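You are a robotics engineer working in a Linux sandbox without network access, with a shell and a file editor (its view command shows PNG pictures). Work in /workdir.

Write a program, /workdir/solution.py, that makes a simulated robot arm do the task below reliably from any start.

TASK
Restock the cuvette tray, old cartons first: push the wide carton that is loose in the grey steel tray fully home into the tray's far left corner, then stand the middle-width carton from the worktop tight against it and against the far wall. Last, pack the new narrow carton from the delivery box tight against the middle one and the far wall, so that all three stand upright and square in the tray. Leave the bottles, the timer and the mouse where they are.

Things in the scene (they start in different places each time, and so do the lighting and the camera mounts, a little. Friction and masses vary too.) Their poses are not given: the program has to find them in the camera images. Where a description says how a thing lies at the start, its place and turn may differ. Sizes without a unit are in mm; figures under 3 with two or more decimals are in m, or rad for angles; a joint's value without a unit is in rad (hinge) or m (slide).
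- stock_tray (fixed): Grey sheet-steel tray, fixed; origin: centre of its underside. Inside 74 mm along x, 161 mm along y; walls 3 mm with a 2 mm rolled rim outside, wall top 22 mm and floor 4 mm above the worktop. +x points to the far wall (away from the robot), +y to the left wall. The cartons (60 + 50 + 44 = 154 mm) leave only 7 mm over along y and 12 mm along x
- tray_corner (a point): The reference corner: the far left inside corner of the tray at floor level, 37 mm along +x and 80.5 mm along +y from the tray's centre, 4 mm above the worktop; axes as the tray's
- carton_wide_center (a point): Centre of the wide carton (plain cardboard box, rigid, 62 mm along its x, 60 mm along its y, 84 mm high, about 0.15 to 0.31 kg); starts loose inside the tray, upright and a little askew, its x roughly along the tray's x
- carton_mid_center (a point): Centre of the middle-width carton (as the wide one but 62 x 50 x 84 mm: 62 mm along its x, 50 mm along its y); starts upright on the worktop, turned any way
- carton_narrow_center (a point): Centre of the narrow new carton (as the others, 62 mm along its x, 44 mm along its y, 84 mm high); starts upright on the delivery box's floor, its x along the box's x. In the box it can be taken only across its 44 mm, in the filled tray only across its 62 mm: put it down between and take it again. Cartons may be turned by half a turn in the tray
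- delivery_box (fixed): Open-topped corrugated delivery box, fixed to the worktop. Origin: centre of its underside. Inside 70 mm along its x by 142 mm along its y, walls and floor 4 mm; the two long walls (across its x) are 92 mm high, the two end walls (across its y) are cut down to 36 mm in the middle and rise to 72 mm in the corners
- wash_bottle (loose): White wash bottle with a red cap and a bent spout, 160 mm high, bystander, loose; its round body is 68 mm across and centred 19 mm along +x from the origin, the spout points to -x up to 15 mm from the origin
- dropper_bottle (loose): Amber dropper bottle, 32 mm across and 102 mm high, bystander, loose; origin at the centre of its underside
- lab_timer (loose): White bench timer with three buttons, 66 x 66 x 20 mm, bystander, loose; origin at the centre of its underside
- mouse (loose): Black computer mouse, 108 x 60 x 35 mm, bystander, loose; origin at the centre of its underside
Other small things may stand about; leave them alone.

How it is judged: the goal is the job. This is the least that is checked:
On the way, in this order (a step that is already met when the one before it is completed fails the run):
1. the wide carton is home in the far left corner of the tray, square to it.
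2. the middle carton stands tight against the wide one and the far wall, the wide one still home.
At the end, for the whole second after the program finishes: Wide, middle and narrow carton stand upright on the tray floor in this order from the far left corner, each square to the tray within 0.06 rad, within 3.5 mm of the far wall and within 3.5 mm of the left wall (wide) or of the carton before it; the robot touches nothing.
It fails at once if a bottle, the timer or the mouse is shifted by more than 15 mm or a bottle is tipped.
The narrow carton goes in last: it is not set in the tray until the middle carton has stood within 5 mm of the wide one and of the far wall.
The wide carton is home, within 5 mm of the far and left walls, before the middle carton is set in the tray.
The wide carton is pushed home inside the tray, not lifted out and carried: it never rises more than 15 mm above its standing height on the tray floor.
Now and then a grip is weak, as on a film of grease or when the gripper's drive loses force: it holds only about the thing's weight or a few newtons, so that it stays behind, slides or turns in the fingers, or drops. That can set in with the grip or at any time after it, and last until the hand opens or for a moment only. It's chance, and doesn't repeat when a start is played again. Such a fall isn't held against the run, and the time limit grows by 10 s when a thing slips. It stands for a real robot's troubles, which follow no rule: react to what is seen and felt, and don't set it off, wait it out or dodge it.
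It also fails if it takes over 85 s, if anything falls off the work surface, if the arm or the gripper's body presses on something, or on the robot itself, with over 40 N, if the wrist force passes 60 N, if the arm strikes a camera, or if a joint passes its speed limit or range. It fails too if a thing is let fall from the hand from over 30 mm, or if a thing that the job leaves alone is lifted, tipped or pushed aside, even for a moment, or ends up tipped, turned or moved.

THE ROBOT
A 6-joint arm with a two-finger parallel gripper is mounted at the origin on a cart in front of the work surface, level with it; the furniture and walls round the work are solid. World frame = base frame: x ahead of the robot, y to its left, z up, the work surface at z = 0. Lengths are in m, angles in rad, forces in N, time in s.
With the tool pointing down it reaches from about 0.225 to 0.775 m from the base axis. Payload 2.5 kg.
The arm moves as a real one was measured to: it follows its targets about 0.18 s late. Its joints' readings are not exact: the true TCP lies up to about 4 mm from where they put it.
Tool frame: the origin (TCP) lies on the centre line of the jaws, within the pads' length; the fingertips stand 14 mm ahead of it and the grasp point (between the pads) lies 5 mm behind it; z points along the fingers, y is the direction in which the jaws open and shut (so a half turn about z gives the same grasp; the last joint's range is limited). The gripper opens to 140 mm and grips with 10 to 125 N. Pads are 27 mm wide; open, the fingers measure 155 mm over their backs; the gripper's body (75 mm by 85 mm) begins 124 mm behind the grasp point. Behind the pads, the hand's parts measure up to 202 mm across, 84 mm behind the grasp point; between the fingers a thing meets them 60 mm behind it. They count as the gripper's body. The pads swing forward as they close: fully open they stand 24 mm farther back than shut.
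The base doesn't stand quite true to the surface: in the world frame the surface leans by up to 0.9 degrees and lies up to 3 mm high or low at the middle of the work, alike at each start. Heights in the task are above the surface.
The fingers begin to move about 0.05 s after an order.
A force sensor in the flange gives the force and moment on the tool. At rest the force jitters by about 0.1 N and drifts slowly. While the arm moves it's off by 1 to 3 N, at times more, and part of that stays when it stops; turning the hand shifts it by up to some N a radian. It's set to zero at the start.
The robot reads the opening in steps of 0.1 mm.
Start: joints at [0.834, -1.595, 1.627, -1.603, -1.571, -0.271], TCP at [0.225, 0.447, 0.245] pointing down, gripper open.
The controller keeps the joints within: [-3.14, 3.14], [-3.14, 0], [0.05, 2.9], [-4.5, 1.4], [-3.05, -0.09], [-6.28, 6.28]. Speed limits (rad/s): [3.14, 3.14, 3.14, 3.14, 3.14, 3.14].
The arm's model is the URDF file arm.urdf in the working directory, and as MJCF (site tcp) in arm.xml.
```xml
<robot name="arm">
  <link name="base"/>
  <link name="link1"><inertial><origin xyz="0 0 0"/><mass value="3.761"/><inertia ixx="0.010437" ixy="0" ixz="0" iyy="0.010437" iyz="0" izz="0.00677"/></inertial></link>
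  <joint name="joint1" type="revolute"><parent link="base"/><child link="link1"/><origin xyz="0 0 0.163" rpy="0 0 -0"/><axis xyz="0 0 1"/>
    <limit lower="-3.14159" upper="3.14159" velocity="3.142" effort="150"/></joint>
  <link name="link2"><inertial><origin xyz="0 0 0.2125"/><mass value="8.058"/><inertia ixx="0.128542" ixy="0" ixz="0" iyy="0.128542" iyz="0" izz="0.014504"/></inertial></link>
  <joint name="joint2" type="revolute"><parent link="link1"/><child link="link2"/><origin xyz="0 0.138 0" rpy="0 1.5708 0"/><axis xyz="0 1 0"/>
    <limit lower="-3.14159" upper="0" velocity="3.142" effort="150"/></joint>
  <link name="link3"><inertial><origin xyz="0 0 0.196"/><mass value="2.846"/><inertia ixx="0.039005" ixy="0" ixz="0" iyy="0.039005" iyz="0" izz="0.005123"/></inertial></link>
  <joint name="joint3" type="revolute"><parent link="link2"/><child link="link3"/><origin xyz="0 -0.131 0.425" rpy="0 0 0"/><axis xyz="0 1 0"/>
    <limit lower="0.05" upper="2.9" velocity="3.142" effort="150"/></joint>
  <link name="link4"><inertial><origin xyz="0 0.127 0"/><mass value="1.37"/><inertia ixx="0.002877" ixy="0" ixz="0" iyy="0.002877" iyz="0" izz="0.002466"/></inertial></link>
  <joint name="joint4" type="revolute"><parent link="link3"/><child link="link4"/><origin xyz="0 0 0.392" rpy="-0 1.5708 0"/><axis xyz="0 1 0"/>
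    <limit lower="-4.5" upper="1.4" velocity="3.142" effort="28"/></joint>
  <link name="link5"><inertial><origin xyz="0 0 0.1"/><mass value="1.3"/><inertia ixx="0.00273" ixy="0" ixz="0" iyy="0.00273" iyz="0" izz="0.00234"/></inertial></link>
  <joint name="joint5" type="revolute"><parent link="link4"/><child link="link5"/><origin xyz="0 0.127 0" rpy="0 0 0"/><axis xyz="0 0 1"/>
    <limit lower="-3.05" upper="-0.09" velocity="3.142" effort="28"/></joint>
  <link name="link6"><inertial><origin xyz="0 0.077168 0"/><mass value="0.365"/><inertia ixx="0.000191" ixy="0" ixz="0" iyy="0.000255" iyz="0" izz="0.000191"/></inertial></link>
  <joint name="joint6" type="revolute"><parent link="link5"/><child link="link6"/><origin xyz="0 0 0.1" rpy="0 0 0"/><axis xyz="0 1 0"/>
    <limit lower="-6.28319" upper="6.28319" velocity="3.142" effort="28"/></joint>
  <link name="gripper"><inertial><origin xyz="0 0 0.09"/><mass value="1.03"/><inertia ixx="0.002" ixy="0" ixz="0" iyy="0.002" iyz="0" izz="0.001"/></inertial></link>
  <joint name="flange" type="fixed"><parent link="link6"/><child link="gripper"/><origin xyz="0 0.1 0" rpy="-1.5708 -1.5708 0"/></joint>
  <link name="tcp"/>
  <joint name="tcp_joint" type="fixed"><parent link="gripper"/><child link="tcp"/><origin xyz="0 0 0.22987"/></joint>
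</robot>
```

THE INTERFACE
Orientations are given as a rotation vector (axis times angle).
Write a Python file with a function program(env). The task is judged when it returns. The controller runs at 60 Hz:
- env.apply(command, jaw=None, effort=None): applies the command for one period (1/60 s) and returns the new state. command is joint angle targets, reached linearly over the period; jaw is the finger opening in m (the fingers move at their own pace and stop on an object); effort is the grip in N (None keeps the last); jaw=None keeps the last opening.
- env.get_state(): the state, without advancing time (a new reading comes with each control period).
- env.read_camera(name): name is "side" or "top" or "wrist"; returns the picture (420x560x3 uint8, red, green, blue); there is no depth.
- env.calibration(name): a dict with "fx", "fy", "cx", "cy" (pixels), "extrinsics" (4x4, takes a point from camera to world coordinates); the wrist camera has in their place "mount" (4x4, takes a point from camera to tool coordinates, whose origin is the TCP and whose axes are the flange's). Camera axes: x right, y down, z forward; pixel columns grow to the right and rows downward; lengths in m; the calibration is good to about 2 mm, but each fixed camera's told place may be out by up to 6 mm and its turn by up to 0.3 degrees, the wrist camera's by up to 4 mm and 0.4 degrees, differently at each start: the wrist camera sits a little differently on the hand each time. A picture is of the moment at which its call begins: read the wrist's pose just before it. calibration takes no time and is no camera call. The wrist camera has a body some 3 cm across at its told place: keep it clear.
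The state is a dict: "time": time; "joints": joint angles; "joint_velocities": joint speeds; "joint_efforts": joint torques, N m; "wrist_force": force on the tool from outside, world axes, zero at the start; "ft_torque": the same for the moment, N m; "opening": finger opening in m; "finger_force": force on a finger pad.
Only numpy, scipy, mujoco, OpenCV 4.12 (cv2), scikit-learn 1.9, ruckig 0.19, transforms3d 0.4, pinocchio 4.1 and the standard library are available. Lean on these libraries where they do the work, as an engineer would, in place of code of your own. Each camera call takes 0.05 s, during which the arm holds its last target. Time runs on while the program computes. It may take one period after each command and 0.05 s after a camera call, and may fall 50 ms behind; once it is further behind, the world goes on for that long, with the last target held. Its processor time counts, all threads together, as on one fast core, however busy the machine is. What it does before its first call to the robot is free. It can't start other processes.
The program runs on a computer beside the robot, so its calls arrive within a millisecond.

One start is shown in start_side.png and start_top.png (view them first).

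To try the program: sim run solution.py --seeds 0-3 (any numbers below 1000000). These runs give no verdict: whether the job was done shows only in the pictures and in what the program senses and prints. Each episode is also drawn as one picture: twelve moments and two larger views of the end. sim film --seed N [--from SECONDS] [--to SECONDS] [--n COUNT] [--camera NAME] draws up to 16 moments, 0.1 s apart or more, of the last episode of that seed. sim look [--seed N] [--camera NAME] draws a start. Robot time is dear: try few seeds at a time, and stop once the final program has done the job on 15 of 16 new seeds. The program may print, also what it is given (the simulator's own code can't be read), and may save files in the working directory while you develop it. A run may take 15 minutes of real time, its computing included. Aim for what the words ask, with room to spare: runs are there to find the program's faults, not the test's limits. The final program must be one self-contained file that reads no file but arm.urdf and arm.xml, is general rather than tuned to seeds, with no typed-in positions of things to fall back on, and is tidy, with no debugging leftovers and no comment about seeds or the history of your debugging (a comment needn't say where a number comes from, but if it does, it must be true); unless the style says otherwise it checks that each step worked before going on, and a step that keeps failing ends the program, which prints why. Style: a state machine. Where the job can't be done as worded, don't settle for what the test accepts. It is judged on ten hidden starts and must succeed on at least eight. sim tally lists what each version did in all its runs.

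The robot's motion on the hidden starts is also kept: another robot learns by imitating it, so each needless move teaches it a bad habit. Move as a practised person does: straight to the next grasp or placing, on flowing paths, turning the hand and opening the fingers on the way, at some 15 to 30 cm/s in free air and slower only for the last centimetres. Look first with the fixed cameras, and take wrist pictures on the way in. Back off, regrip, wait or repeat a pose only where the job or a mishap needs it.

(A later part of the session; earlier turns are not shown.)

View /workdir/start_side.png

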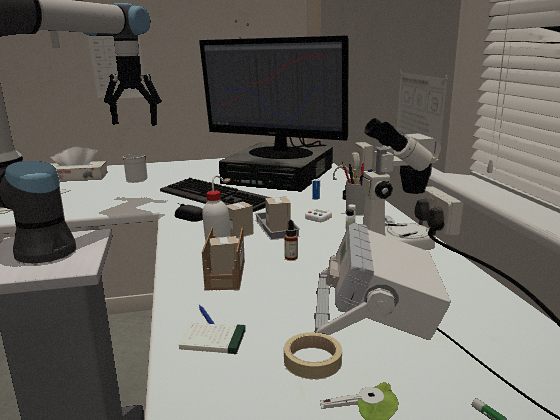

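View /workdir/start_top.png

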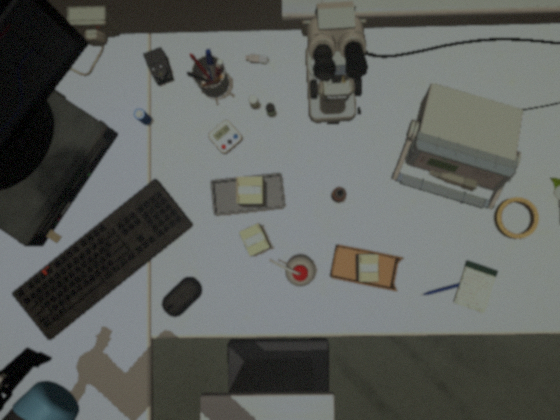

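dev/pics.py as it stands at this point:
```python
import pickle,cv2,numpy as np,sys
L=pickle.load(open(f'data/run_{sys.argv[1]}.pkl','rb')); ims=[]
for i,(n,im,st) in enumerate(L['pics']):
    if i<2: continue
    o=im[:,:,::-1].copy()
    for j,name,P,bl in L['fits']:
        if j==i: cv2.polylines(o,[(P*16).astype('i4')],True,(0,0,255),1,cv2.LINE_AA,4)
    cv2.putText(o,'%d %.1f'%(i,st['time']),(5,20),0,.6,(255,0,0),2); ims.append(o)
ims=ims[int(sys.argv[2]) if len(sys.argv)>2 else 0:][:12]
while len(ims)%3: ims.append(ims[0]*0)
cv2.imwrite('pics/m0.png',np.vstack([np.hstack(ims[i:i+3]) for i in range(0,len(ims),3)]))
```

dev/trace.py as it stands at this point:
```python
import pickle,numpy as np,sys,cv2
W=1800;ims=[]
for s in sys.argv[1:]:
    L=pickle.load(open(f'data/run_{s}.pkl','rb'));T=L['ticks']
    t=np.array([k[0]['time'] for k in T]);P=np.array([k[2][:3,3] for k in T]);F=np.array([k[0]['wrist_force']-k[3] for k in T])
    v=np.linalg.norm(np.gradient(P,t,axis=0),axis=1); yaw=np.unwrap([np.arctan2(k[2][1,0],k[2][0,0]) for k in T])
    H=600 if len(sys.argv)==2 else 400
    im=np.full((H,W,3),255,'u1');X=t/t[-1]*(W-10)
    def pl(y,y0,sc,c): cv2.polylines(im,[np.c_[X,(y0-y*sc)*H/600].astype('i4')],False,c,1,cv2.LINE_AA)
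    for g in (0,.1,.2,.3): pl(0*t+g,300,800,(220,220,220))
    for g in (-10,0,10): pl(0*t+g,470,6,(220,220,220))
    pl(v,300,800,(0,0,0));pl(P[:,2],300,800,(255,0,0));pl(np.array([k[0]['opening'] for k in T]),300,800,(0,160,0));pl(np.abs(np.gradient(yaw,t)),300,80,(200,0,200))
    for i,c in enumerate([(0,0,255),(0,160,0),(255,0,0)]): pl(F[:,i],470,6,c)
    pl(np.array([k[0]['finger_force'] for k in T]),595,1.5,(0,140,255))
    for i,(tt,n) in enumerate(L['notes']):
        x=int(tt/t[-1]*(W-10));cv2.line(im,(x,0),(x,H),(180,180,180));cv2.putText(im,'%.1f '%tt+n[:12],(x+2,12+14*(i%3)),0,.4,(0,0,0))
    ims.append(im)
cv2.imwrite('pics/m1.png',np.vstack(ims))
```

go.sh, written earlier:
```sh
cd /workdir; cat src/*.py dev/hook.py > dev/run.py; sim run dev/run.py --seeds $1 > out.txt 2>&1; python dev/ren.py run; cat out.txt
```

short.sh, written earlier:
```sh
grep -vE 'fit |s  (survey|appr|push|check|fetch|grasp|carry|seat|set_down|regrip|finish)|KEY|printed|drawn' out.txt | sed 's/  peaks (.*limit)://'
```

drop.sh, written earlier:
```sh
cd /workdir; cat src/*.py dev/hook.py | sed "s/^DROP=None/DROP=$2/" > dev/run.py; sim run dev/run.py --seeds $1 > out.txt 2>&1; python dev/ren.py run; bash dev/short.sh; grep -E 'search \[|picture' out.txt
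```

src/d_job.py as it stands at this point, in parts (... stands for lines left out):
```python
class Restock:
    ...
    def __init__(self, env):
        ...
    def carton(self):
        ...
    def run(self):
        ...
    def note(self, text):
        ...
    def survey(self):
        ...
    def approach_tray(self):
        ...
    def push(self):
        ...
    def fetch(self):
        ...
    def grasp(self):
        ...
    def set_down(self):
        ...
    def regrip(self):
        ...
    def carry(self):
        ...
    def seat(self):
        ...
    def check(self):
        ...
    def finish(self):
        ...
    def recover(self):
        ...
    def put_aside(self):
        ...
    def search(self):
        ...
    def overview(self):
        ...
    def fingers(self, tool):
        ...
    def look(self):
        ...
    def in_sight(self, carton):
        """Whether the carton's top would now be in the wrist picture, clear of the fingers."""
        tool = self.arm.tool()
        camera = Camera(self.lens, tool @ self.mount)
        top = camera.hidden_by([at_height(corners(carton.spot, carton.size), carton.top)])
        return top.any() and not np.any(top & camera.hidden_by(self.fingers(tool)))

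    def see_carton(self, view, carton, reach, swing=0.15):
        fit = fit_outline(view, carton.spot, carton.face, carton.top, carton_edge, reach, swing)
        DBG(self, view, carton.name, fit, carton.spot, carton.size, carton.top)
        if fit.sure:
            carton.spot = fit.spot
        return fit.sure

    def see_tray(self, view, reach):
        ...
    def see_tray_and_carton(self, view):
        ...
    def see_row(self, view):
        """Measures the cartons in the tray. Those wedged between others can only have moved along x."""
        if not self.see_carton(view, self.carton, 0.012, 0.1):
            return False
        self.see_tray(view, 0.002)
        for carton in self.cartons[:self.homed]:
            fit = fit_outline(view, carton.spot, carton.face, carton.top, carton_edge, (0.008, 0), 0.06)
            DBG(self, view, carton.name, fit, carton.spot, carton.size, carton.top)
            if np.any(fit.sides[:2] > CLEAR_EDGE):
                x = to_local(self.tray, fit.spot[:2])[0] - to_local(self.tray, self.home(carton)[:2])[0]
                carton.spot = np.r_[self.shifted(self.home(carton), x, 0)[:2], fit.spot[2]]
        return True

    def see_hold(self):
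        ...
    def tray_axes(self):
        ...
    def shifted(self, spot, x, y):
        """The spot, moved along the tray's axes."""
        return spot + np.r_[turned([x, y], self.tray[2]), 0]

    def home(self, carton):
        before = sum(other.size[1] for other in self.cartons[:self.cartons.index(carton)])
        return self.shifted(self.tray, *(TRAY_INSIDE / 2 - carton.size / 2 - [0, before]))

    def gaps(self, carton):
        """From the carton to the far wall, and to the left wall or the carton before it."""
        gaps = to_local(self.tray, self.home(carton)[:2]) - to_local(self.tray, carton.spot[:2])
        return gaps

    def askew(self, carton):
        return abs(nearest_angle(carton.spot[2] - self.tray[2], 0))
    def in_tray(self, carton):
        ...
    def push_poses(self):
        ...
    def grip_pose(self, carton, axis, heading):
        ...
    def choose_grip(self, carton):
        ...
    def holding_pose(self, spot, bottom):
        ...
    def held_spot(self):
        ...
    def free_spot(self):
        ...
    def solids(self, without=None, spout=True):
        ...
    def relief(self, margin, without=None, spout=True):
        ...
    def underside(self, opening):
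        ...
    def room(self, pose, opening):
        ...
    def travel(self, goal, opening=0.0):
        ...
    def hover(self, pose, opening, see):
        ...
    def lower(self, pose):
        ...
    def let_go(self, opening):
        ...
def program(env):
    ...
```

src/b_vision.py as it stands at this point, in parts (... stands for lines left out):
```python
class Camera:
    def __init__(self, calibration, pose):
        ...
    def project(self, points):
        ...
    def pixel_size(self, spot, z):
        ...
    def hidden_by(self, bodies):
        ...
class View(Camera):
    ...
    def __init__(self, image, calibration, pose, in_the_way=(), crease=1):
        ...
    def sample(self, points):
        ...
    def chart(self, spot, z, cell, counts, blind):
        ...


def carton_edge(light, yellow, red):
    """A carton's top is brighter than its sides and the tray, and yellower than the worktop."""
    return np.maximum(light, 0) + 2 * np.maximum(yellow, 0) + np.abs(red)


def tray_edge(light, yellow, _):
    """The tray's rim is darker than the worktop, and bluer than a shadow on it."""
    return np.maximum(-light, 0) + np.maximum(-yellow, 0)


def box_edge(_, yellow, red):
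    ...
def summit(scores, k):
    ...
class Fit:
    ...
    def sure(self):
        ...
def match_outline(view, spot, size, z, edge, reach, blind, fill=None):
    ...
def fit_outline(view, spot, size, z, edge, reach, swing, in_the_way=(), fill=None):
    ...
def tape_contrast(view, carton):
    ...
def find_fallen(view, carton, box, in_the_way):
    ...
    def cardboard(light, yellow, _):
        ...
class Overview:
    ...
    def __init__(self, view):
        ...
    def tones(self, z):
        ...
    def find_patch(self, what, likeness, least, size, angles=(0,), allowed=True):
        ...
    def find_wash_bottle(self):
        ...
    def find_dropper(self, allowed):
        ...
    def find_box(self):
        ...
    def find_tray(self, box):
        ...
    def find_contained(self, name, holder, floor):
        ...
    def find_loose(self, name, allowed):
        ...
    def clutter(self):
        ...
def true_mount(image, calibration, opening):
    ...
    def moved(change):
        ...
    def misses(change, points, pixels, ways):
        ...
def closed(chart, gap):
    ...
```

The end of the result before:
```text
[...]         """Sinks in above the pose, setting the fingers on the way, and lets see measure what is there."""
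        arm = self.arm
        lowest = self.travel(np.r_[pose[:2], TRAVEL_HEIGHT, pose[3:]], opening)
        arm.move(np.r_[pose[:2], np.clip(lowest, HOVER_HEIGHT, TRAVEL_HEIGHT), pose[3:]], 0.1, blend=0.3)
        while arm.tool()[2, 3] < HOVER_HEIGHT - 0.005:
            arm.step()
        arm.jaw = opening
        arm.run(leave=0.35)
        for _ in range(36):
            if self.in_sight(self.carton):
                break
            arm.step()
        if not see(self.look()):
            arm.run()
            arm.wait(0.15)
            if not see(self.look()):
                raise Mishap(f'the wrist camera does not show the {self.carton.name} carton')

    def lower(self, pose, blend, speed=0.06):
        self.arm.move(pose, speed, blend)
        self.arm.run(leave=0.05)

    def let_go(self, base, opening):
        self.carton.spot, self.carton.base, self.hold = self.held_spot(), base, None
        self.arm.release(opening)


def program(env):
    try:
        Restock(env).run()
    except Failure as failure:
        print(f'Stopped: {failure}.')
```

```bash
cd /workdir && cat dev/ed.py && python - <<'EOF'
import sys; sys.path.insert(0,'dev')
from ed import rep
rep('src/d_job.py',
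"""        found.in_tray = self.homed == 0
        if found.in_tray:
            found.base = TRAY_FLOOR
        self.cartons[self.homed] = found
""",
"""        if found.upright and found.base != BOX_FLOOR:
            found.base = self.support(found)
        found.in_tray = self.homed == 0
        self.cartons[self.homed] = found
""",
"""    def gaps(self, carton):
""",
"""    def support(self, carton):
        \"\"\"How high a carton outside the box stands: on the tray's floor, aslant on its rim, or on the worktop.\"\"\"
        outline = corners(carton.spot, carton.size)
        if self.homed == 0 or within(self.tray, TRAY_INSIDE + 0.004, outline).all():
            return TRAY_FLOOR
        return TRAY_RIM / 2 if within(self.tray, TRAY_OUTSIDE, outline).any() else 0.0

    def gaps(self, carton):
""")
EOF
bash dev/go.sh 31-34 >/dev/null; bash dev/short.sh
```

```text
def rep(f,*pairs):
    s=open(f).read()
    for a,b in zip(pairs[::2],pairs[1::2]):
        assert s.count(a)==1,(s.count(a),a)
        s=s.replace(a,b)
    open(f,'w').write(s)
seed 31: ran (26.47 s, 0.42 s of it while the program computed)
 {'wrist_N': 14.54, 'joint_speed': 0.59}
      6.8 s  wide carton: gaps of -0.0 mm ahead and -0.8 mm to the left, 0.002 rad askew
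     13.8 s  middle carton: gaps of 0.1 mm ahead and 2.5 mm to the left, 0.004 rad askew
     24.6 s  narrow carton: gaps of -0.0 mm ahead and -2.5 mm to the left, 0.005 rad askew
     25.1 s  all three cartons are home
seed 32: ran (23.29 s, 0.38 s of it while the program computed)
 {'wrist_N': 14.26, 'joint_speed': 0.63}
      5.4 s  wide carton: gaps of 1.3 mm ahead and -0.6 mm to the left, 0.006 rad askew
     10.8 s  middle carton: gaps of 0.7 mm ahead and 0.5 mm to the left, 0.016 rad askew
     21.4 s  narrow carton: gaps of 0.5 mm ahead and 0.1 mm to the left, 0.003 rad askew
     22.0 s  all three cartons are home
seed 33: ran (24.09 s, 0.41 s of it while the program computed)
 {'wrist_N': 13.33, 'joint_speed': 0.54}
      5.6 s  wide carton: gaps of 0.8 mm ahead and -0.2 mm to the left, 0.003 rad askew
     11.5 s  middle carton: gaps of 0.4 mm ahead and 0.3 mm to the left, 0.001 rad askew
     22.2 s  narrow carton: gaps of 0.1 mm ahead and -0.2 mm to the left, 0.001 rad askew
     22.7 s  all three cartons are home
seed 34: ran (30.32 s, 0.44 s of it while the program computed)
 {'wrist_N': 12.13, 'joint_speed': 0.61}
      6.4 s  wide carton: gaps of 0.0 mm ahead and -1.0 mm to the left, 0.006 rad askew
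      9.1 s  the grip is weak
      9.1 s  recover
      9.1 s  put_down
     15.0 s  middle carton: gaps of 0.0 mm ahead and 0.2 mm to the left, 0.022 rad askew
     18.2 s  the grip is weak
     18.2 s  recover
     18.2 s  put_down
     28.4 s  narrow carton: gaps of 0.0 mm ahead and -0.3 mm to the left, 0.004 rad askew
     29.0 s  all three cartons are home
4 run
```

```bash
cd /workdir && sed -n '/seed 31/,/seed 32/p' out.txt; python dev/pics.py 31; python dev/trace.py 31
```

View /workdir/pics/m0.png

```text
seed 31: ran (26.47 s, 0.42 s of it while the program computed)
  peaks (forces smoothed over 0.04 s; joint_speed as a share of its limit): {'wrist_N': 14.54, 'joint_speed': 0.59}
  printed:
    KEY 22756e
      0.0 s  survey
      0.0 s  approach_tray
            fit wide [-8.3 -3.  -0.6] [2.7 1.6 2.9 1.9] 1.5
            fit tray [-5.9 -5.2  0.5] [1.8 1.5 1.9 nan] 1.1
      3.5 s  push
      6.2 s  check
            fit wide [ 0.8  1.  -0.1] [2.7 1.7 2.2 2. ] 1.37
            fit tray [-0.3  0.2  0.3] [1.8 nan 1.9 1.8] 1.16
      6.8 s  wide carton: gaps of -0.0 mm ahead and -0.8 mm to the left, 0.002 rad askew
      6.8 s  fetch
            fit middle [-2.8  1.8 -0.5] [1.2 1.8 2.7 2. ] 1.38
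      8.5 s  grasp
      9.5 s  carry
            fit held 2.0 [ 0. -0.  0.] [2.5 3.2 2.3 2.2] 1.59
     12.5 s  seat
     13.3 s  check
            fit middle [-0.1 -2.2  0.2] [2.3 2.2 1.8 0.7] 1.29
            fit tray [ 0.3 -0.   0.3] [nan 2.  2.2 1.2] 1.07
            fit wide [-0.   0.5  0.4] [1.9 3.  1.9 0.6] 1.32
     13.8 s  middle carton: gaps of 0.1 mm ahead and 2.5 mm to the left, 0.004 rad askew
     13.8 s  fetch
            fit narrow [-2.3  4.   0.4] [2.1 3.  2.6 1.7] 1.52
     15.3 s  grasp
     16.4 s  set_down
            fit held 0.0 [0.7 0.3 0. ] [2.5 1.6 2.3 2.5] 1.49
     19.3 s  regrip
            fit narrow [-0.6  0.9  0. ] [2.  2.  2.3 2.2] 1.45
     20.5 s  grasp
     21.1 s  carry
            fit held 0.0 [0.  0.3 0. ] [2.4 2.8 2.4 2.1] 1.56
     22.9 s  seat
     24.1 s  check
            fit narrow [-0.1 -0.5 -0.3] [2.3 2.2 2.2 0.6] 1.32
            fit tray [0.7 0.4 0.7] [nan 1.6 nan nan] 0.87
            fit wide [ 0.3  0.3 -0.2] [1.9 3.1 2.2 1.6] 1.48
            fit middle [ 0.2  1.3 -0.2] [2.8 2.  0.3 1.5] 1.22
     24.6 s  narrow carton: gaps of -0.0 mm ahead and -2.5 mm to the left, 0.005 rad askew
     24.6 s  finish
     25.1 s  all three cartons are home
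seed 32: ran (23.29 s, 0.38 s of it while the program computed)
seed 31 drawn, picture: /workdir/pics/film_107_31.png
seed 32 drawn, picture: /workdir/pics/film_107_32.png
```

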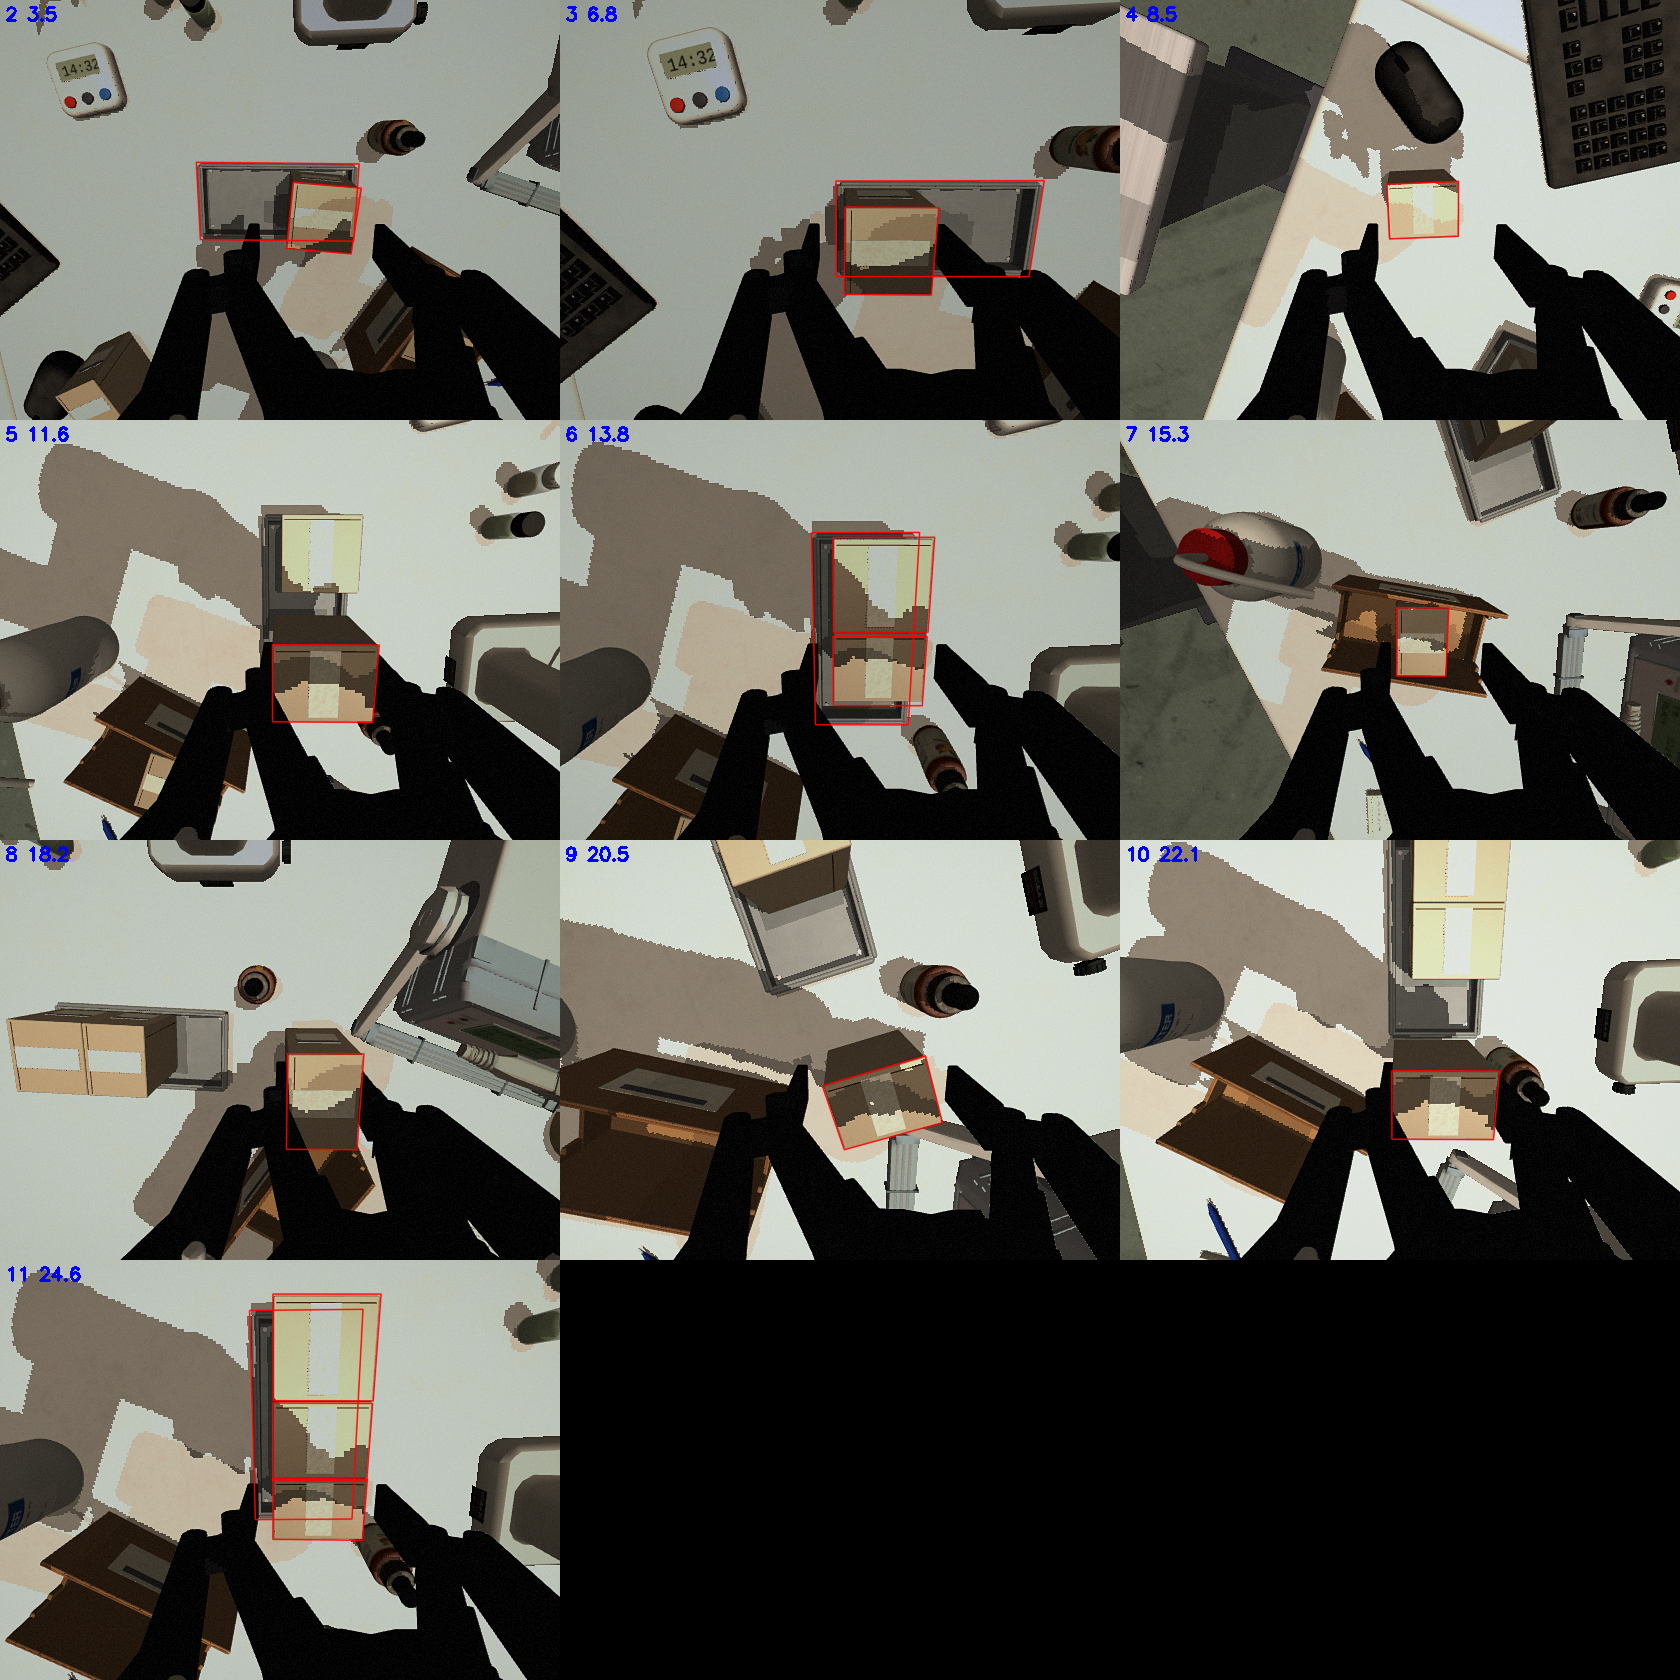

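```bash
cd /workdir && python - <<'EOF'
import pickle,cv2,numpy as np
L=pickle.load(open('data/run_31.pkl','rb'))
out=[]
for k,(y0,x0) in ((6,(150,240)),(10,(10,260)),(11,(110,240))):
    im=L['pics'][k][1][y0:y0+170,x0:x0+150]
    out.append(cv2.resize(im[:,:,::-1],None,fx=4,fy=4,interpolation=cv2.INTER_CUBIC))
cv2.imwrite('pics/z.png',np.hstack(out))
EOF
```

View /workdir/pics/z.png

View /workdir/pics/m1.png

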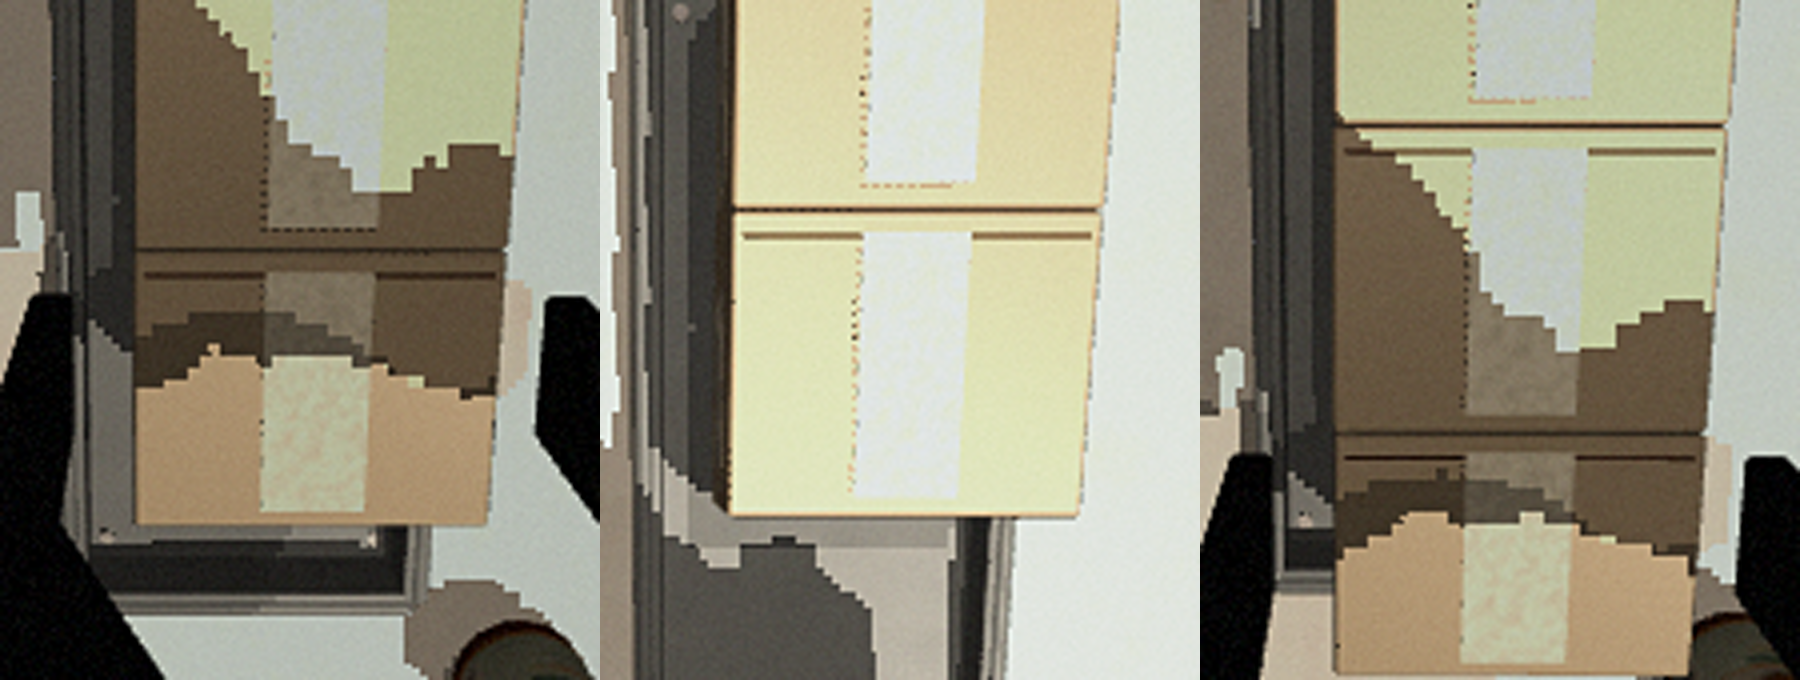

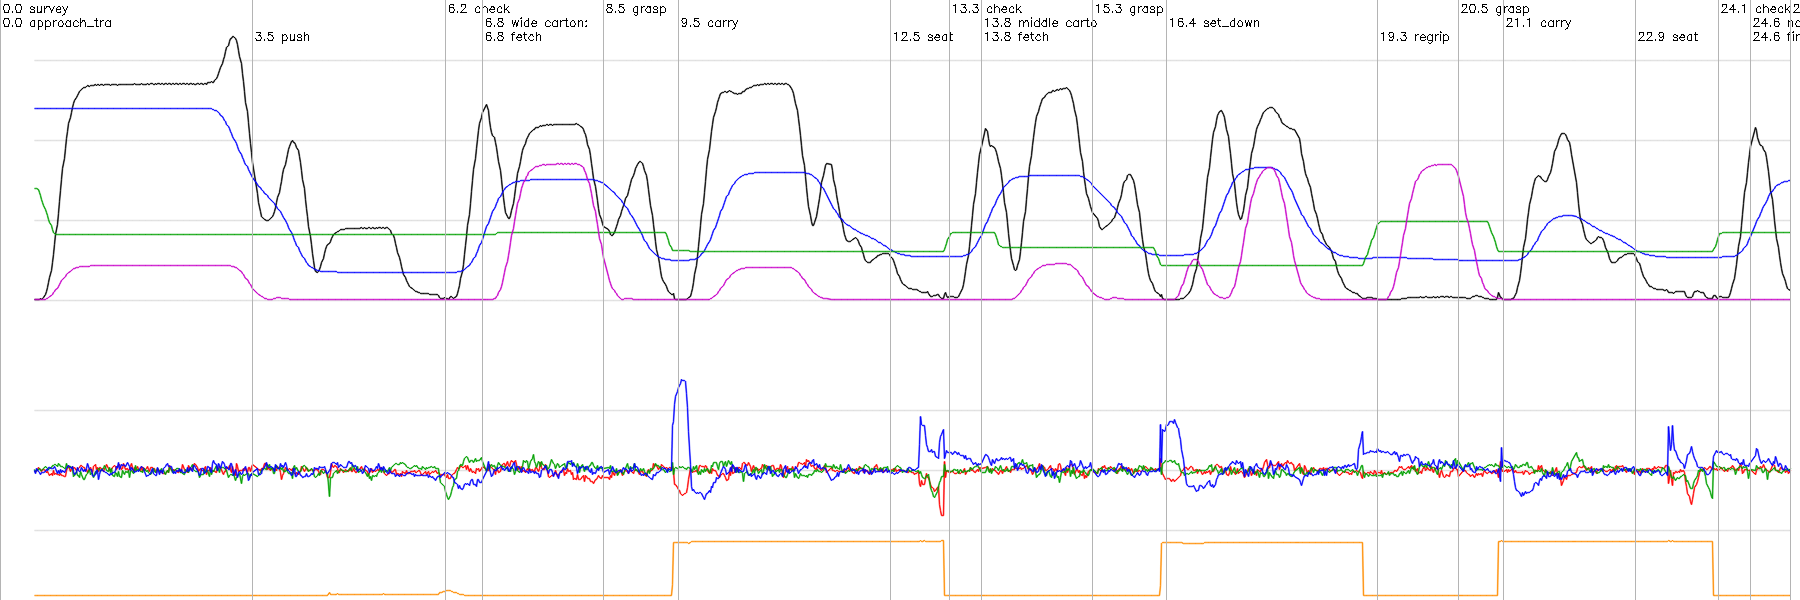

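```bash
cd /workdir && ls data | grep run_ | tr '\n' ' '; cat dev/ts.py; cat dev/ren.py
```

```text
run_0.pkl run_1.pkl run_10.pkl run_11.pkl run_12.pkl run_13.pkl run_14.pkl run_15.pkl run_16.pkl run_17.pkl run_18.pkl run_19.pkl run_2.pkl run_20.pkl run_21.pkl run_22.pkl run_23.pkl run_24.pkl run_25.pkl run_26.pkl run_29.pkl run_3.pkl run_30.pkl run_31.pkl run_32.pkl run_33.pkl run_34.pkl run_4.pkl run_5.pkl run_6.pkl run_7.pkl run_8.pkl run_9.pkl import pickle,sys,time,glob
exec(open('src/a_head.py').read()+open('src/b_vision.py').read())
exec(open('dev/kin.py').read().split('class A')[0].replace('M=mujoco','MM=mujoco').replace('(M,','(MM,').replace('MjData(M)','MjData(MM)'))
np.set_printoptions(precision=3,suppress=True,linewidth=200)
def DBG(j,v,n,fit,*a): print('     ',n,fit.sides.round(1),round(float(fit.score),2))
ims=[];TC=[]
for s in range(31):
    try: L=pickle.load(open(f'data/run_{s}.pkl','rb'))
    except: continue
    cal=L['job']['lens']; M=L['job']['mount']; J=L['job']
    def view(j):
        n,im,st=L['pics'][j]; T=BASE_TO_BENCH@fk(st['joints']); return View(im,cal,T@M,[p@T[:3,:3].T+T[:3,3] for p in finger_parts(st['opening'])],3)
    def spot(v,P,z):
        H=np.linalg.inv(v.matrix@np.array([[1,0,0],[0,1,0],[0,0,z],[0,0,1]])); q=np.c_[P,np.ones(4)]@H.T; q=q[:,:2]/q[:,2:]
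        return np.r_[q.mean(0),np.arctan2(*(q[0]-q[1])[::-1])]
    for j,name,P,bl in L['fits']:
        if name in CARTON_WIDTHS and s<29: v=view(j); c=Carton(name,.002); c.spot=spot(v,P,c.top); TC.append(tape_contrast(v,c))
    for t,n in L['notes']:
        if n!='search' or (s==29 and t>14): continue
        j=[i for i,p in enumerate(L['pics']) if p[2]['time']>t][0]; v=view(j); homed=sum(1 for tt,nn in L['notes'] if 'carton:' in nn and tt<t)
        c=Carton(list(CARTON_WIDTHS)[homed]); tl=[tt for tt,nn in L['notes'] if 'slipped' in nn and tt<t][-1]; c.spot=np.r_[[k[2][:2,3] for k in L['ticks'] if k[0]['time']>=tl][0],0]
        bodies=[prism(sp,np.array([.062,CARTON_WIDTHS[nm]]),0,.088) for nm,sp,b in L['cartons'][:homed]]+[prism(J['wash'],np.full(2,.06),0,.14)]
        print(s,t,c.name); t0=time.process_time(); f=find_fallen(v,c,J['box'],bodies); print('   ->',f and (f.shape,f.base),round(time.process_time()-t0,2))
        o=L['pics'][j][1][:,:,::-1].copy()
        if f: cv2.polylines(o,[(v.project(at_height(corners(f.spot,f.size),f.top))*16).astype('i4')],True,(0,0,255),1,cv2.LINE_AA,4)
        ims.append(o[:300,60:520])
print('tape',np.percentile(TC,[0,1,5,50,100]),len(TC))
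while len(ims)%4: ims.append(ims[0]*0)
cv2.imwrite('pics/m0.png',np.vstack([np.hstack(ims[i:i+4]) for i in range(0,len(ims),4)]))
import re,os,sys
s=None
for l in open('out.txt'):
    m=re.match(r'seed (\d+)',l)
    if m: s=m.group(1)
    m=re.search(r'KEY (\w+)',l)
    if m and os.path.exists(f'data/cap_{m.group(1)}.pkl'): os.rename(f'data/cap_{m.group(1)}.pkl',f'data/{sys.argv[1]}_{s}.pkl')
```

```bash
cd /workdir && cat > dev/tr.py <<'EOF'
import pickle,sys,time,glob
exec(open('src/a_head.py').read()+open('src/b_vision.py').read())
exec(open('dev/kin.py').read().split('class A')[0].replace('M=mujoco','MM=mujoco').replace('(M,','(MM,').replace('MjData(M)','MjData(MM)'))
np.set_printoptions(precision=1,suppress=True,linewidth=200)
def sil(light,yellow,red): return 0.25*np.maximum(light,0)+2*np.maximum(yellow,0)+np.abs(red)
R=[]
for s in range(4,60):
    try: L=pickle.load(open(f'data/run_{s}.pkl','rb'))
    except: continue
    cal=L['job']['lens']; M=L['job']['mount']; J=L['job']
    def view(j):
        n,im,st=L['pics'][j]; T=BASE_TO_BENCH@fk(st['joints']); return View(im,cal,T@M,[p@T[:3,:3].T+T[:3,3] for p in finger_parts(st['opening'])],3)
    if not any('all three' in n for t,n in L['notes']): continue
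    C=[]
    for nm,sp,b in L['cartons']: c=Carton(nm,TRAY_FLOOR); c.spot=sp; C.append(c)
    for k in (1,2):
        t=[t for t,n in L['notes'] if n.startswith(C[k].name+' carton:')][-1]
        j=[i for i,p in enumerate(L['pics']) if p[2]['time']<=t][-1]; v=view(j)
        ts=[tt for tt,n in L['notes'] if n=='check' and tt<t][-1]
        T=[x[2] for x in L['ticks'] if x[0]['time']<=ts][-1]
        prior=np.r_[T[:2,3],J['tray'][2]]; c=C[k]
        old=fit_outline(v,prior,c.face,c.top,carton_edge,.012,.1)
        nb=prior+np.r_[turned([0,c.size[1]/2+.005],prior[2]),0]
        seam=[at_height(corners(nb,np.array([.07,.022])),c.top)]
        a=fit_outline(v,prior,c.face,c.top,carton_edge,.012,.1,seam)
        b=fit_outline(v,prior,c.face,c.top,sil,.012,.1,seam)
        r=[to_local(prior,f.spot[:2])*1e3 for f in (old,a,b)]; R.append(np.ravel(r))
        print(s,c.name,*r,old.sides,b.sides)
R=np.array(R); np.set_printoptions(precision=2); print(R.mean(0),R.std(0),abs(R).max(0))
EOF
python dev/tr.py
```

```text
4 middle [ 0.1 -0.6] [ 0.1 -0.4] [ 0.1 -0.4] [2.2 2.3 0.7 2.4] [2.2 2.2 nan 2.4]
4 narrow [-0.7 -0.9] [-0.7 -0.7] [-0.7 -0.7] [2.4 2.3 0.8 2.1] [2.4 2.1 nan 2.4]
5 middle [ 0.  -0.4] [ 0.  -0.2] [ 0.  -0.3] [2.5 2.4 0.3 2.4] [2.5 2.2 nan 2.2]
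5 narrow [-0.4 -1.1] [-0.4 -0.7] [-0.5 -0.7] [2.5 2.3 0.6 2.1] [2.5 2.2 nan 2.5]
6 middle [ 0.  -0.2] [ 0.  -0.1] [ 0.  -0.1] [2.4 2.2 0.9 1.9] [2.4 2.1 nan 2.1]
6 narrow [ 0.  -0.9] [-0.  -0.6] [-0.  -0.6] [2.5 2.5 0.9 2.1] [2.5 2.3 nan 2.2]
7 middle [-0.2 -0.6] [-0.2 -0.3] [-0.2 -0.3] [2.1 2.2 0.6 2.1] [2.2 2.2 nan 2.2]
7 narrow [-0.7 -1.5] [-0.7 -1. ] [-0.7 -1. ] [2.2 2.3 0.6 1.5] [2.2 2.2 nan 2.1]
8 middle [-0.6  0.1] [-0.5  0.4] [-0.5  0.4] [1.9 2.5 0.7 2.4] [1.9 2.2 nan 2.2]
8 narrow [-0.2 -1.3] [-0.2 -1.1] [-0.3 -1.1] [1.8 2.2 0.6 1.6] [1.9 2.1 nan 1.7]
9 middle [-0.7 -1.7] [-0.7 -1.3] [-0.7 -1.3] [2.3 2.1 1.  2. ] [2.3 2.  nan 2.2]
9 narrow [-0.2 -1.4] [-0.2 -1. ] [-0.2 -1. ] [2.3 2.5 0.5 2.1] [2.3 2.4 nan 2.1]
10 middle [ 0.1 -0.3] [ 0.1 -0.1] [ 0.1 -0.2] [1.9 2.5 0.4 2.5] [1.9 2.3 nan 2.4]
10 narrow [-0.3 -0.7] [-0.3 -0.6] [-0.3 -0.6] [1.9 2.2 0.4 1.8] [1.9 2.  nan 1.9]
11 middle [ 0.3 -1.1] [ 0.3 -1.5] [ 0.3 -1.6] [1.8 3.  1.  2.2] [1.8 2.6 nan 2.1]
11 narrow [-0.1 -2.4] [-0.1 -2.3] [-0.1 -2.4] [1.8 2.6 1.1 1.5] [1.8 2.2 nan 1.4]
12 middle [ 0.1 -0.4] [ 0.1 -0.2] [ 0.1 -0.3] [2.3 2.2 0.4 2.2] [2.3 2.2 nan 2.2]
12 narrow [-0.3 -1.2] [-0.2 -0.9] [-0.3 -0.9] [2.3 2.2 0.7 2.1] [2.2 2.2 nan 2.4]
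13 middle [-0.9 -0.4] [-0.9 -0.2] [-0.9 -0.2] [1.7 2.2 0.5 2.2] [1.7 2.2 nan 2.2]
13 narrow [-0.6 -0.6] [-0.6 -0.5] [-0.6 -0.5] [1.7 2.  0.2 1.9] [1.7 2.  nan 1.9]
14 middle [-0.6 -0.2] [-0.6 -0.1] [-0.7 -0.1] [1.7 2.6 0.3 2.2] [1.7 2.4 nan 2. ]
14 narrow [-0.4 -0.8] [-0.5 -0.7] [-0.5 -0.7] [1.7 2.2 0.3 1.7] [1.7 2.  nan 1.8]
15 middle [-0.2 -2.7] [-0.2 -3.2] [-0.3 -3.2] [1.9 2.5 1.  1.8] [1.9 2.3 nan 1.6]
15 narrow [ 0.2 -2. ] [ 0.3 -2.3] [ 0.2 -2.3] [1.8 2.3 1.2 1.4] [1.8 2.  nan 1.4]
16 middle [-0.6 -0.1] [-0.6 -0. ] [-0.6 -0. ] [2.2 2.  0.3 2.4] [2.2 1.9 nan 2.2]
16 narrow [-0.7  0.2] [-0.7  0.3] [-0.7  0.3] [2.1 2.  0.2 2.2] [2.2 2.  nan 2.3]
17 middle [-0.  -0.7] [-0.1 -5.8] [-0.  -0.4] [2.3 2.4 0.5 2.2] [2.3 2.3 nan 2.4]
17 narrow [-0.7 -0.7] [-0.7 -0.4] [-0.7 -0.4] [2.3 2.5 0.6 2.1] [2.3 2.4 nan 2.2]
18 middle [ 0.1 -1.2] [ 0.1 -0.9] [ 0.1 -0.9] [1.6 2.8 0.6 1.9] [1.6 2.5 nan 1.9]
18 narrow [-0.  -1.3] [-0.  -1.1] [-0.  -1.1] [1.6 2.2 0.4 1.3] [1.6 2.  nan 1.4]
19 middle [ 0.3 -1.6] [ 0.3 -1.9] [ 0.3 -1.9] [2.1 2.4 0.9 2.1] [2.1 2.3 nan 1.9]
19 narrow [-0.1 -1.8] [-0.1 -1.6] [-0.1 -1.6] [2.1 2.1 1.  1.5] [2.  2.1 nan 1.6]
20 middle [-2.2 -0.9] [-2.4 -1. ] [-2.4 -1. ] [1.2 1.5 0.7 2.7] [1.  1.2 nan 2.3]
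20 narrow [-2.3 -1.1] [-2.3 -0.9] [-2.4 -0.9] [1.5 2.  0.5 1.7] [1.5 1.6 nan 1.6]
21 middle [ 0.2 -1.5] [ 0.2 -1.3] [ 0.2 -1.4] [2.3 3.  0.3 2.3] [2.3 2.6 nan 2.1]
21 narrow [-0.  -0.9] [-0.  -0.7] [-0.1 -0.7] [2.3 2.5 0.9 2.4] [2.2 2.3 nan 2.6]
22 middle [ 0.1 -1.5] [ 0.1 -0.9] [ 0.1 -0.9] [1.7 2.5 0.8 2.1] [1.6 2.3 nan 2.4]
22 narrow [-0.7 -0.9] [-0.7 -0.6] [-0.7 -0.6] [1.8 2.1 1.  1.5] [1.8 2.  nan 1.6]
23 middle [-0.5  0. ] [-0.5 -0.2] [-0.5 -0.2] [1.8 2.9 0.9 2.9] [1.8 2.5 nan 2.4]
23 narrow [-0.4 -0.9] [-0.4 -1.2] [-0.4 -1.2] [1.8 2.4 1.4 1.5] [1.8 2.1 nan 1.7]
24 middle [-0.1 -1.1] [-0.1 -0.7] [-0.2 -0.7] [2.3 2.2 1.2 2.2] [2.4 2.  nan 2.3]
24 narrow [-0.4 -0.7] [-0.4 -0.7] [-0.4 -0.7] [2.5 2.4 0.3 2.8] [2.6 2.2 nan 2.8]
25 middle [-0.3 -1.4] [-0.3 -1.2] [-0.3 -1.3] [1.9 2.7 0.4 2.6] [1.9 2.5 nan 2.4]
25 narrow [-0.7 -0.5] [-0.7 -0.2] [-0.7 -0.2] [1.9 2.7 0.3 1.9] [1.9 2.4 nan 1.8]
26 middle [ 0.5 -5.2] [ 0.5 -8.4] [ 0.4 -5.3] [1.7 2.6 1.1 1.5] [1.7 2.3 nan 1.4]
26 narrow [ 0.  -1.6] [ 0.  -0.9] [ 0.  -0.9] [1.7 2.4 1.1 1.2] [1.7 2.1 nan 1.4]
31 middle [-0.7 -2.4] [-0.7  0.7] [-0.7  0.7] [2.2 2.3 0.7 1.7] [2.2 2.3 nan 2.2]
31 narrow [-0.1 -1. ] [-0.2 -0.7] [-0.2 -0.7] [2.2 2.3 0.6 2.1] [1.9 1.9 nan 2.5]
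32 middle [ 0.3 -1. ] [ 0.3 -5.1] [ 0.3 -1.1] [2.1 2.2 1.  1.6] [2.2 2.2 nan 1.5]
32 narrow [-0.1 -2. ] [-0.1 -2. ] [-0.1 -2. ] [2.1 2.1 1.2 1.5] [2.  2.2 nan 1.5]
33 middle [ 0.3 -0.9] [ 0.3 -0.6] [ 0.3 -0.7] [2.2 2.4 1.  2.6] [2.2 2.1 nan 2.2]
33 narrow [ 0.  -1.6] [ 0.  -1.4] [-0.  -1.4] [2.2 2.2 1.2 1.8] [2.1 1.9 nan 2.1]
34 middle [-0.1 -1.4] [-0.1 -0.9] [-0.1 -0.9] [2.5 2.6 0.3 2.3] [2.6 2.4 nan 2.4]
34 narrow [-0.7 -0.9] [-0.7 -0.7] [-0.7 -0.7] [2.5 2.4 0.4 1.9] [2.5 2.3 nan 2.1]
[-0.29 -1.11 -0.3  -1.12 -0.31 -0.9 ] [0.51 0.84 0.53 1.49 0.53 0.92] [2.25 5.18 2.41 8.37 2.4  5.33]
```

```bash
cd /workdir && python - <<'EOF'
import sys; sys.path.insert(0,'dev')
from ed import rep
rep('src/b_vision.py',
"""def tray_edge(light""",
"""def row_edge(light, yellow, red):
    \"\"\"Seen from straight above, a carton in the row differs from the tray round it mainly in tint.\"\"\"
    return carton_edge(light / 4, yellow, red)


def tray_edge(light""")
rep('src/d_job.py',
"""    def see_carton(self, view, carton, reach, swing=0.15):
        fit = fit_outline(view, carton.spot, carton.face, carton.top, carton_edge, reach, swing)
""",
"""    def see_carton(self, view, carton, reach, swing=0.15, edge=carton_edge, ignored=()):
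        fit = fit_outline(view, carton.spot, carton.face, carton.top, edge, reach, swing, ignored)
""",
"""        if not self.see_carton(view, self.carton, 0.012, 0.1):
            return False
""",
"""        carton, edge, seams = self.carton, carton_edge, []
        if self.homed:
            seam = self.shifted(self.home(carton), 0, carton.size[1] / 2 + 0.003)
            edge, seams = row_edge, [at_height(corners(seam, np.array([0.07, 0.022])), carton.top)]
        if not self.see_carton(view, carton, 0.012, 0.1, edge, seams):
            return False
""",
"""        overlap = np.minimum(self.gaps(self.carton), 0)
        self.tray = self.shifted(self.tray, -overlap[0], 0)
""",
"""        overlap = max(-self.gaps(carton)[0], 0)
        self.tray = self.shifted(self.tray, overlap, 0)
""")
EOF
bash dev/drop.sh 27-28 "('set_down',0,1.15,.3)"; sed -n '/seed 27: /,/seed 28: /p' out.txt | grep -v 'fit '
```

```text
seed 27: ran (29.76 s, 1.44 s of it while the program computed)
 {'wrist_N': 10.53, 'joint_speed': 0.54}
      5.3 s  wide carton: gaps of 0.0 mm ahead and -0.7 mm to the left, 0.007 rad askew
     11.0 s  middle carton: gaps of 0.4 mm ahead and -0.3 mm to the left, 0.007 rad askew
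     14.6 s  the grip is weak
     14.6 s  recover
     14.6 s  put_down
     15.6 s  the carton slipped out of the fingers
     15.6 s  recover
     16.3 s  search
     27.9 s  narrow carton: gaps of 0.6 mm ahead and -0.3 mm to the left, 0.001 rad askew
     28.5 s  all three cartons are home
seed 28: ran (20.76 s, 1.86 s of it while the program computed)
 {'wrist_N': 14.17, 'joint_speed': 0.63}
      6.0 s  wide carton: gaps of -0.0 mm ahead and -0.7 mm to the left, 0.003 rad askew
     12.6 s  middle carton: gaps of 0.3 mm ahead and -0.4 mm to the left, 0.004 rad askew
     16.6 s  the carton slipped out of the fingers
     16.6 s  recover
     17.0 s  search
    Stopped: there is no room for the fingers round the narrow carton
2 run
            fit search [0.062 0.044 0.084] -0.05 [-88.6  96.8   2. ] [0.1 2.9 0.3 0.2] 0.77
            fit search [0.062 0.044 0.084] -0.04 [-93.2  98.6  89.7] [0.2 0.3 3.  0.1] 0.78
            fit search [0.062 0.044 0.084] 0.26 [-1.  -1.5 32.6] [2.5 2.5 2.6 2.1] 1.55
            fit search [0.084 0.062 0.044] -0.05 [-92.9  84.1  -1. ] [0.2 2.8 0.3 0.4] 0.83
            fit search [0.084 0.044 0.062] -0.01 [-86.   73.8   0.9] [0.1 2.8 0.2 0.4] 0.81
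            fit search [0.062 0.044 0.084] -0.18 [26.3 33.9 52.7] [1.6 2.4 1.6 0.9] 1.21
            fit search [0.062 0.044 0.084] 0.05 [ 57.6  60.1 -34.5] [1.2 2.2 1.4 0.5] 1.12
            fit search [0.062 0.044 0.084] -0.04 [ 37.5 -62.3  51.9] [2.7 0.5 0.3 2.6] 1.13
            fit search [0.084 0.062 0.044] 0.13 [49.7 53.  55.2] [1.6 0.1 2.2 0.9] 1.01
            fit search [0.084 0.044 0.062] 0.16 [40.9 54.6 54.8] [2.  1.3 2.3 1.8] 1.35
seed 27 drawn, picture: /workdir/pics/film_109_27.png
seed 28 drawn, picture: /workdir/pics/film_109_28.png
seed 27: ran (29.76 s, 1.44 s of it while the program computed)
  peaks (forces smoothed over 0.04 s; joint_speed as a share of its limit): {'wrist_N': 10.53, 'joint_speed': 0.54}
  printed:
    KEY 9ea02b
      0.0 s  survey
      0.0 s  approach_tray
      2.9 s  push
      4.8 s  check
      5.3 s  wide carton: gaps of 0.0 mm ahead and -0.7 mm to the left, 0.007 rad askew
      5.3 s  fetch
      6.2 s  grasp
      7.3 s  carry
      9.8 s  seat
     10.6 s  check
     11.0 s  middle carton: gaps of 0.4 mm ahead and -0.3 mm to the left, 0.007 rad askew
     11.0 s  fetch
     13.3 s  grasp
     14.3 s  set_down
     14.6 s  the grip is weak
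     14.6 s  recover
     14.6 s  put_down
     15.6 s  the carton slipped out of the fingers
     15.6 s  recover
     16.3 s  search
     17.1 s  fetch
     19.0 s  grasp
     20.0 s  set_down
     22.7 s  regrip
     23.8 s  grasp
     24.5 s  carry
     26.7 s  seat
     27.5 s  check
     27.9 s  narrow carton: gaps of 0.6 mm ahead and -0.3 mm to the left, 0.001 rad askew
     27.9 s  finish
     28.5 s  all three cartons are home
seed 28: ran (20.76 s, 1.86 s of it while the program computed)
```

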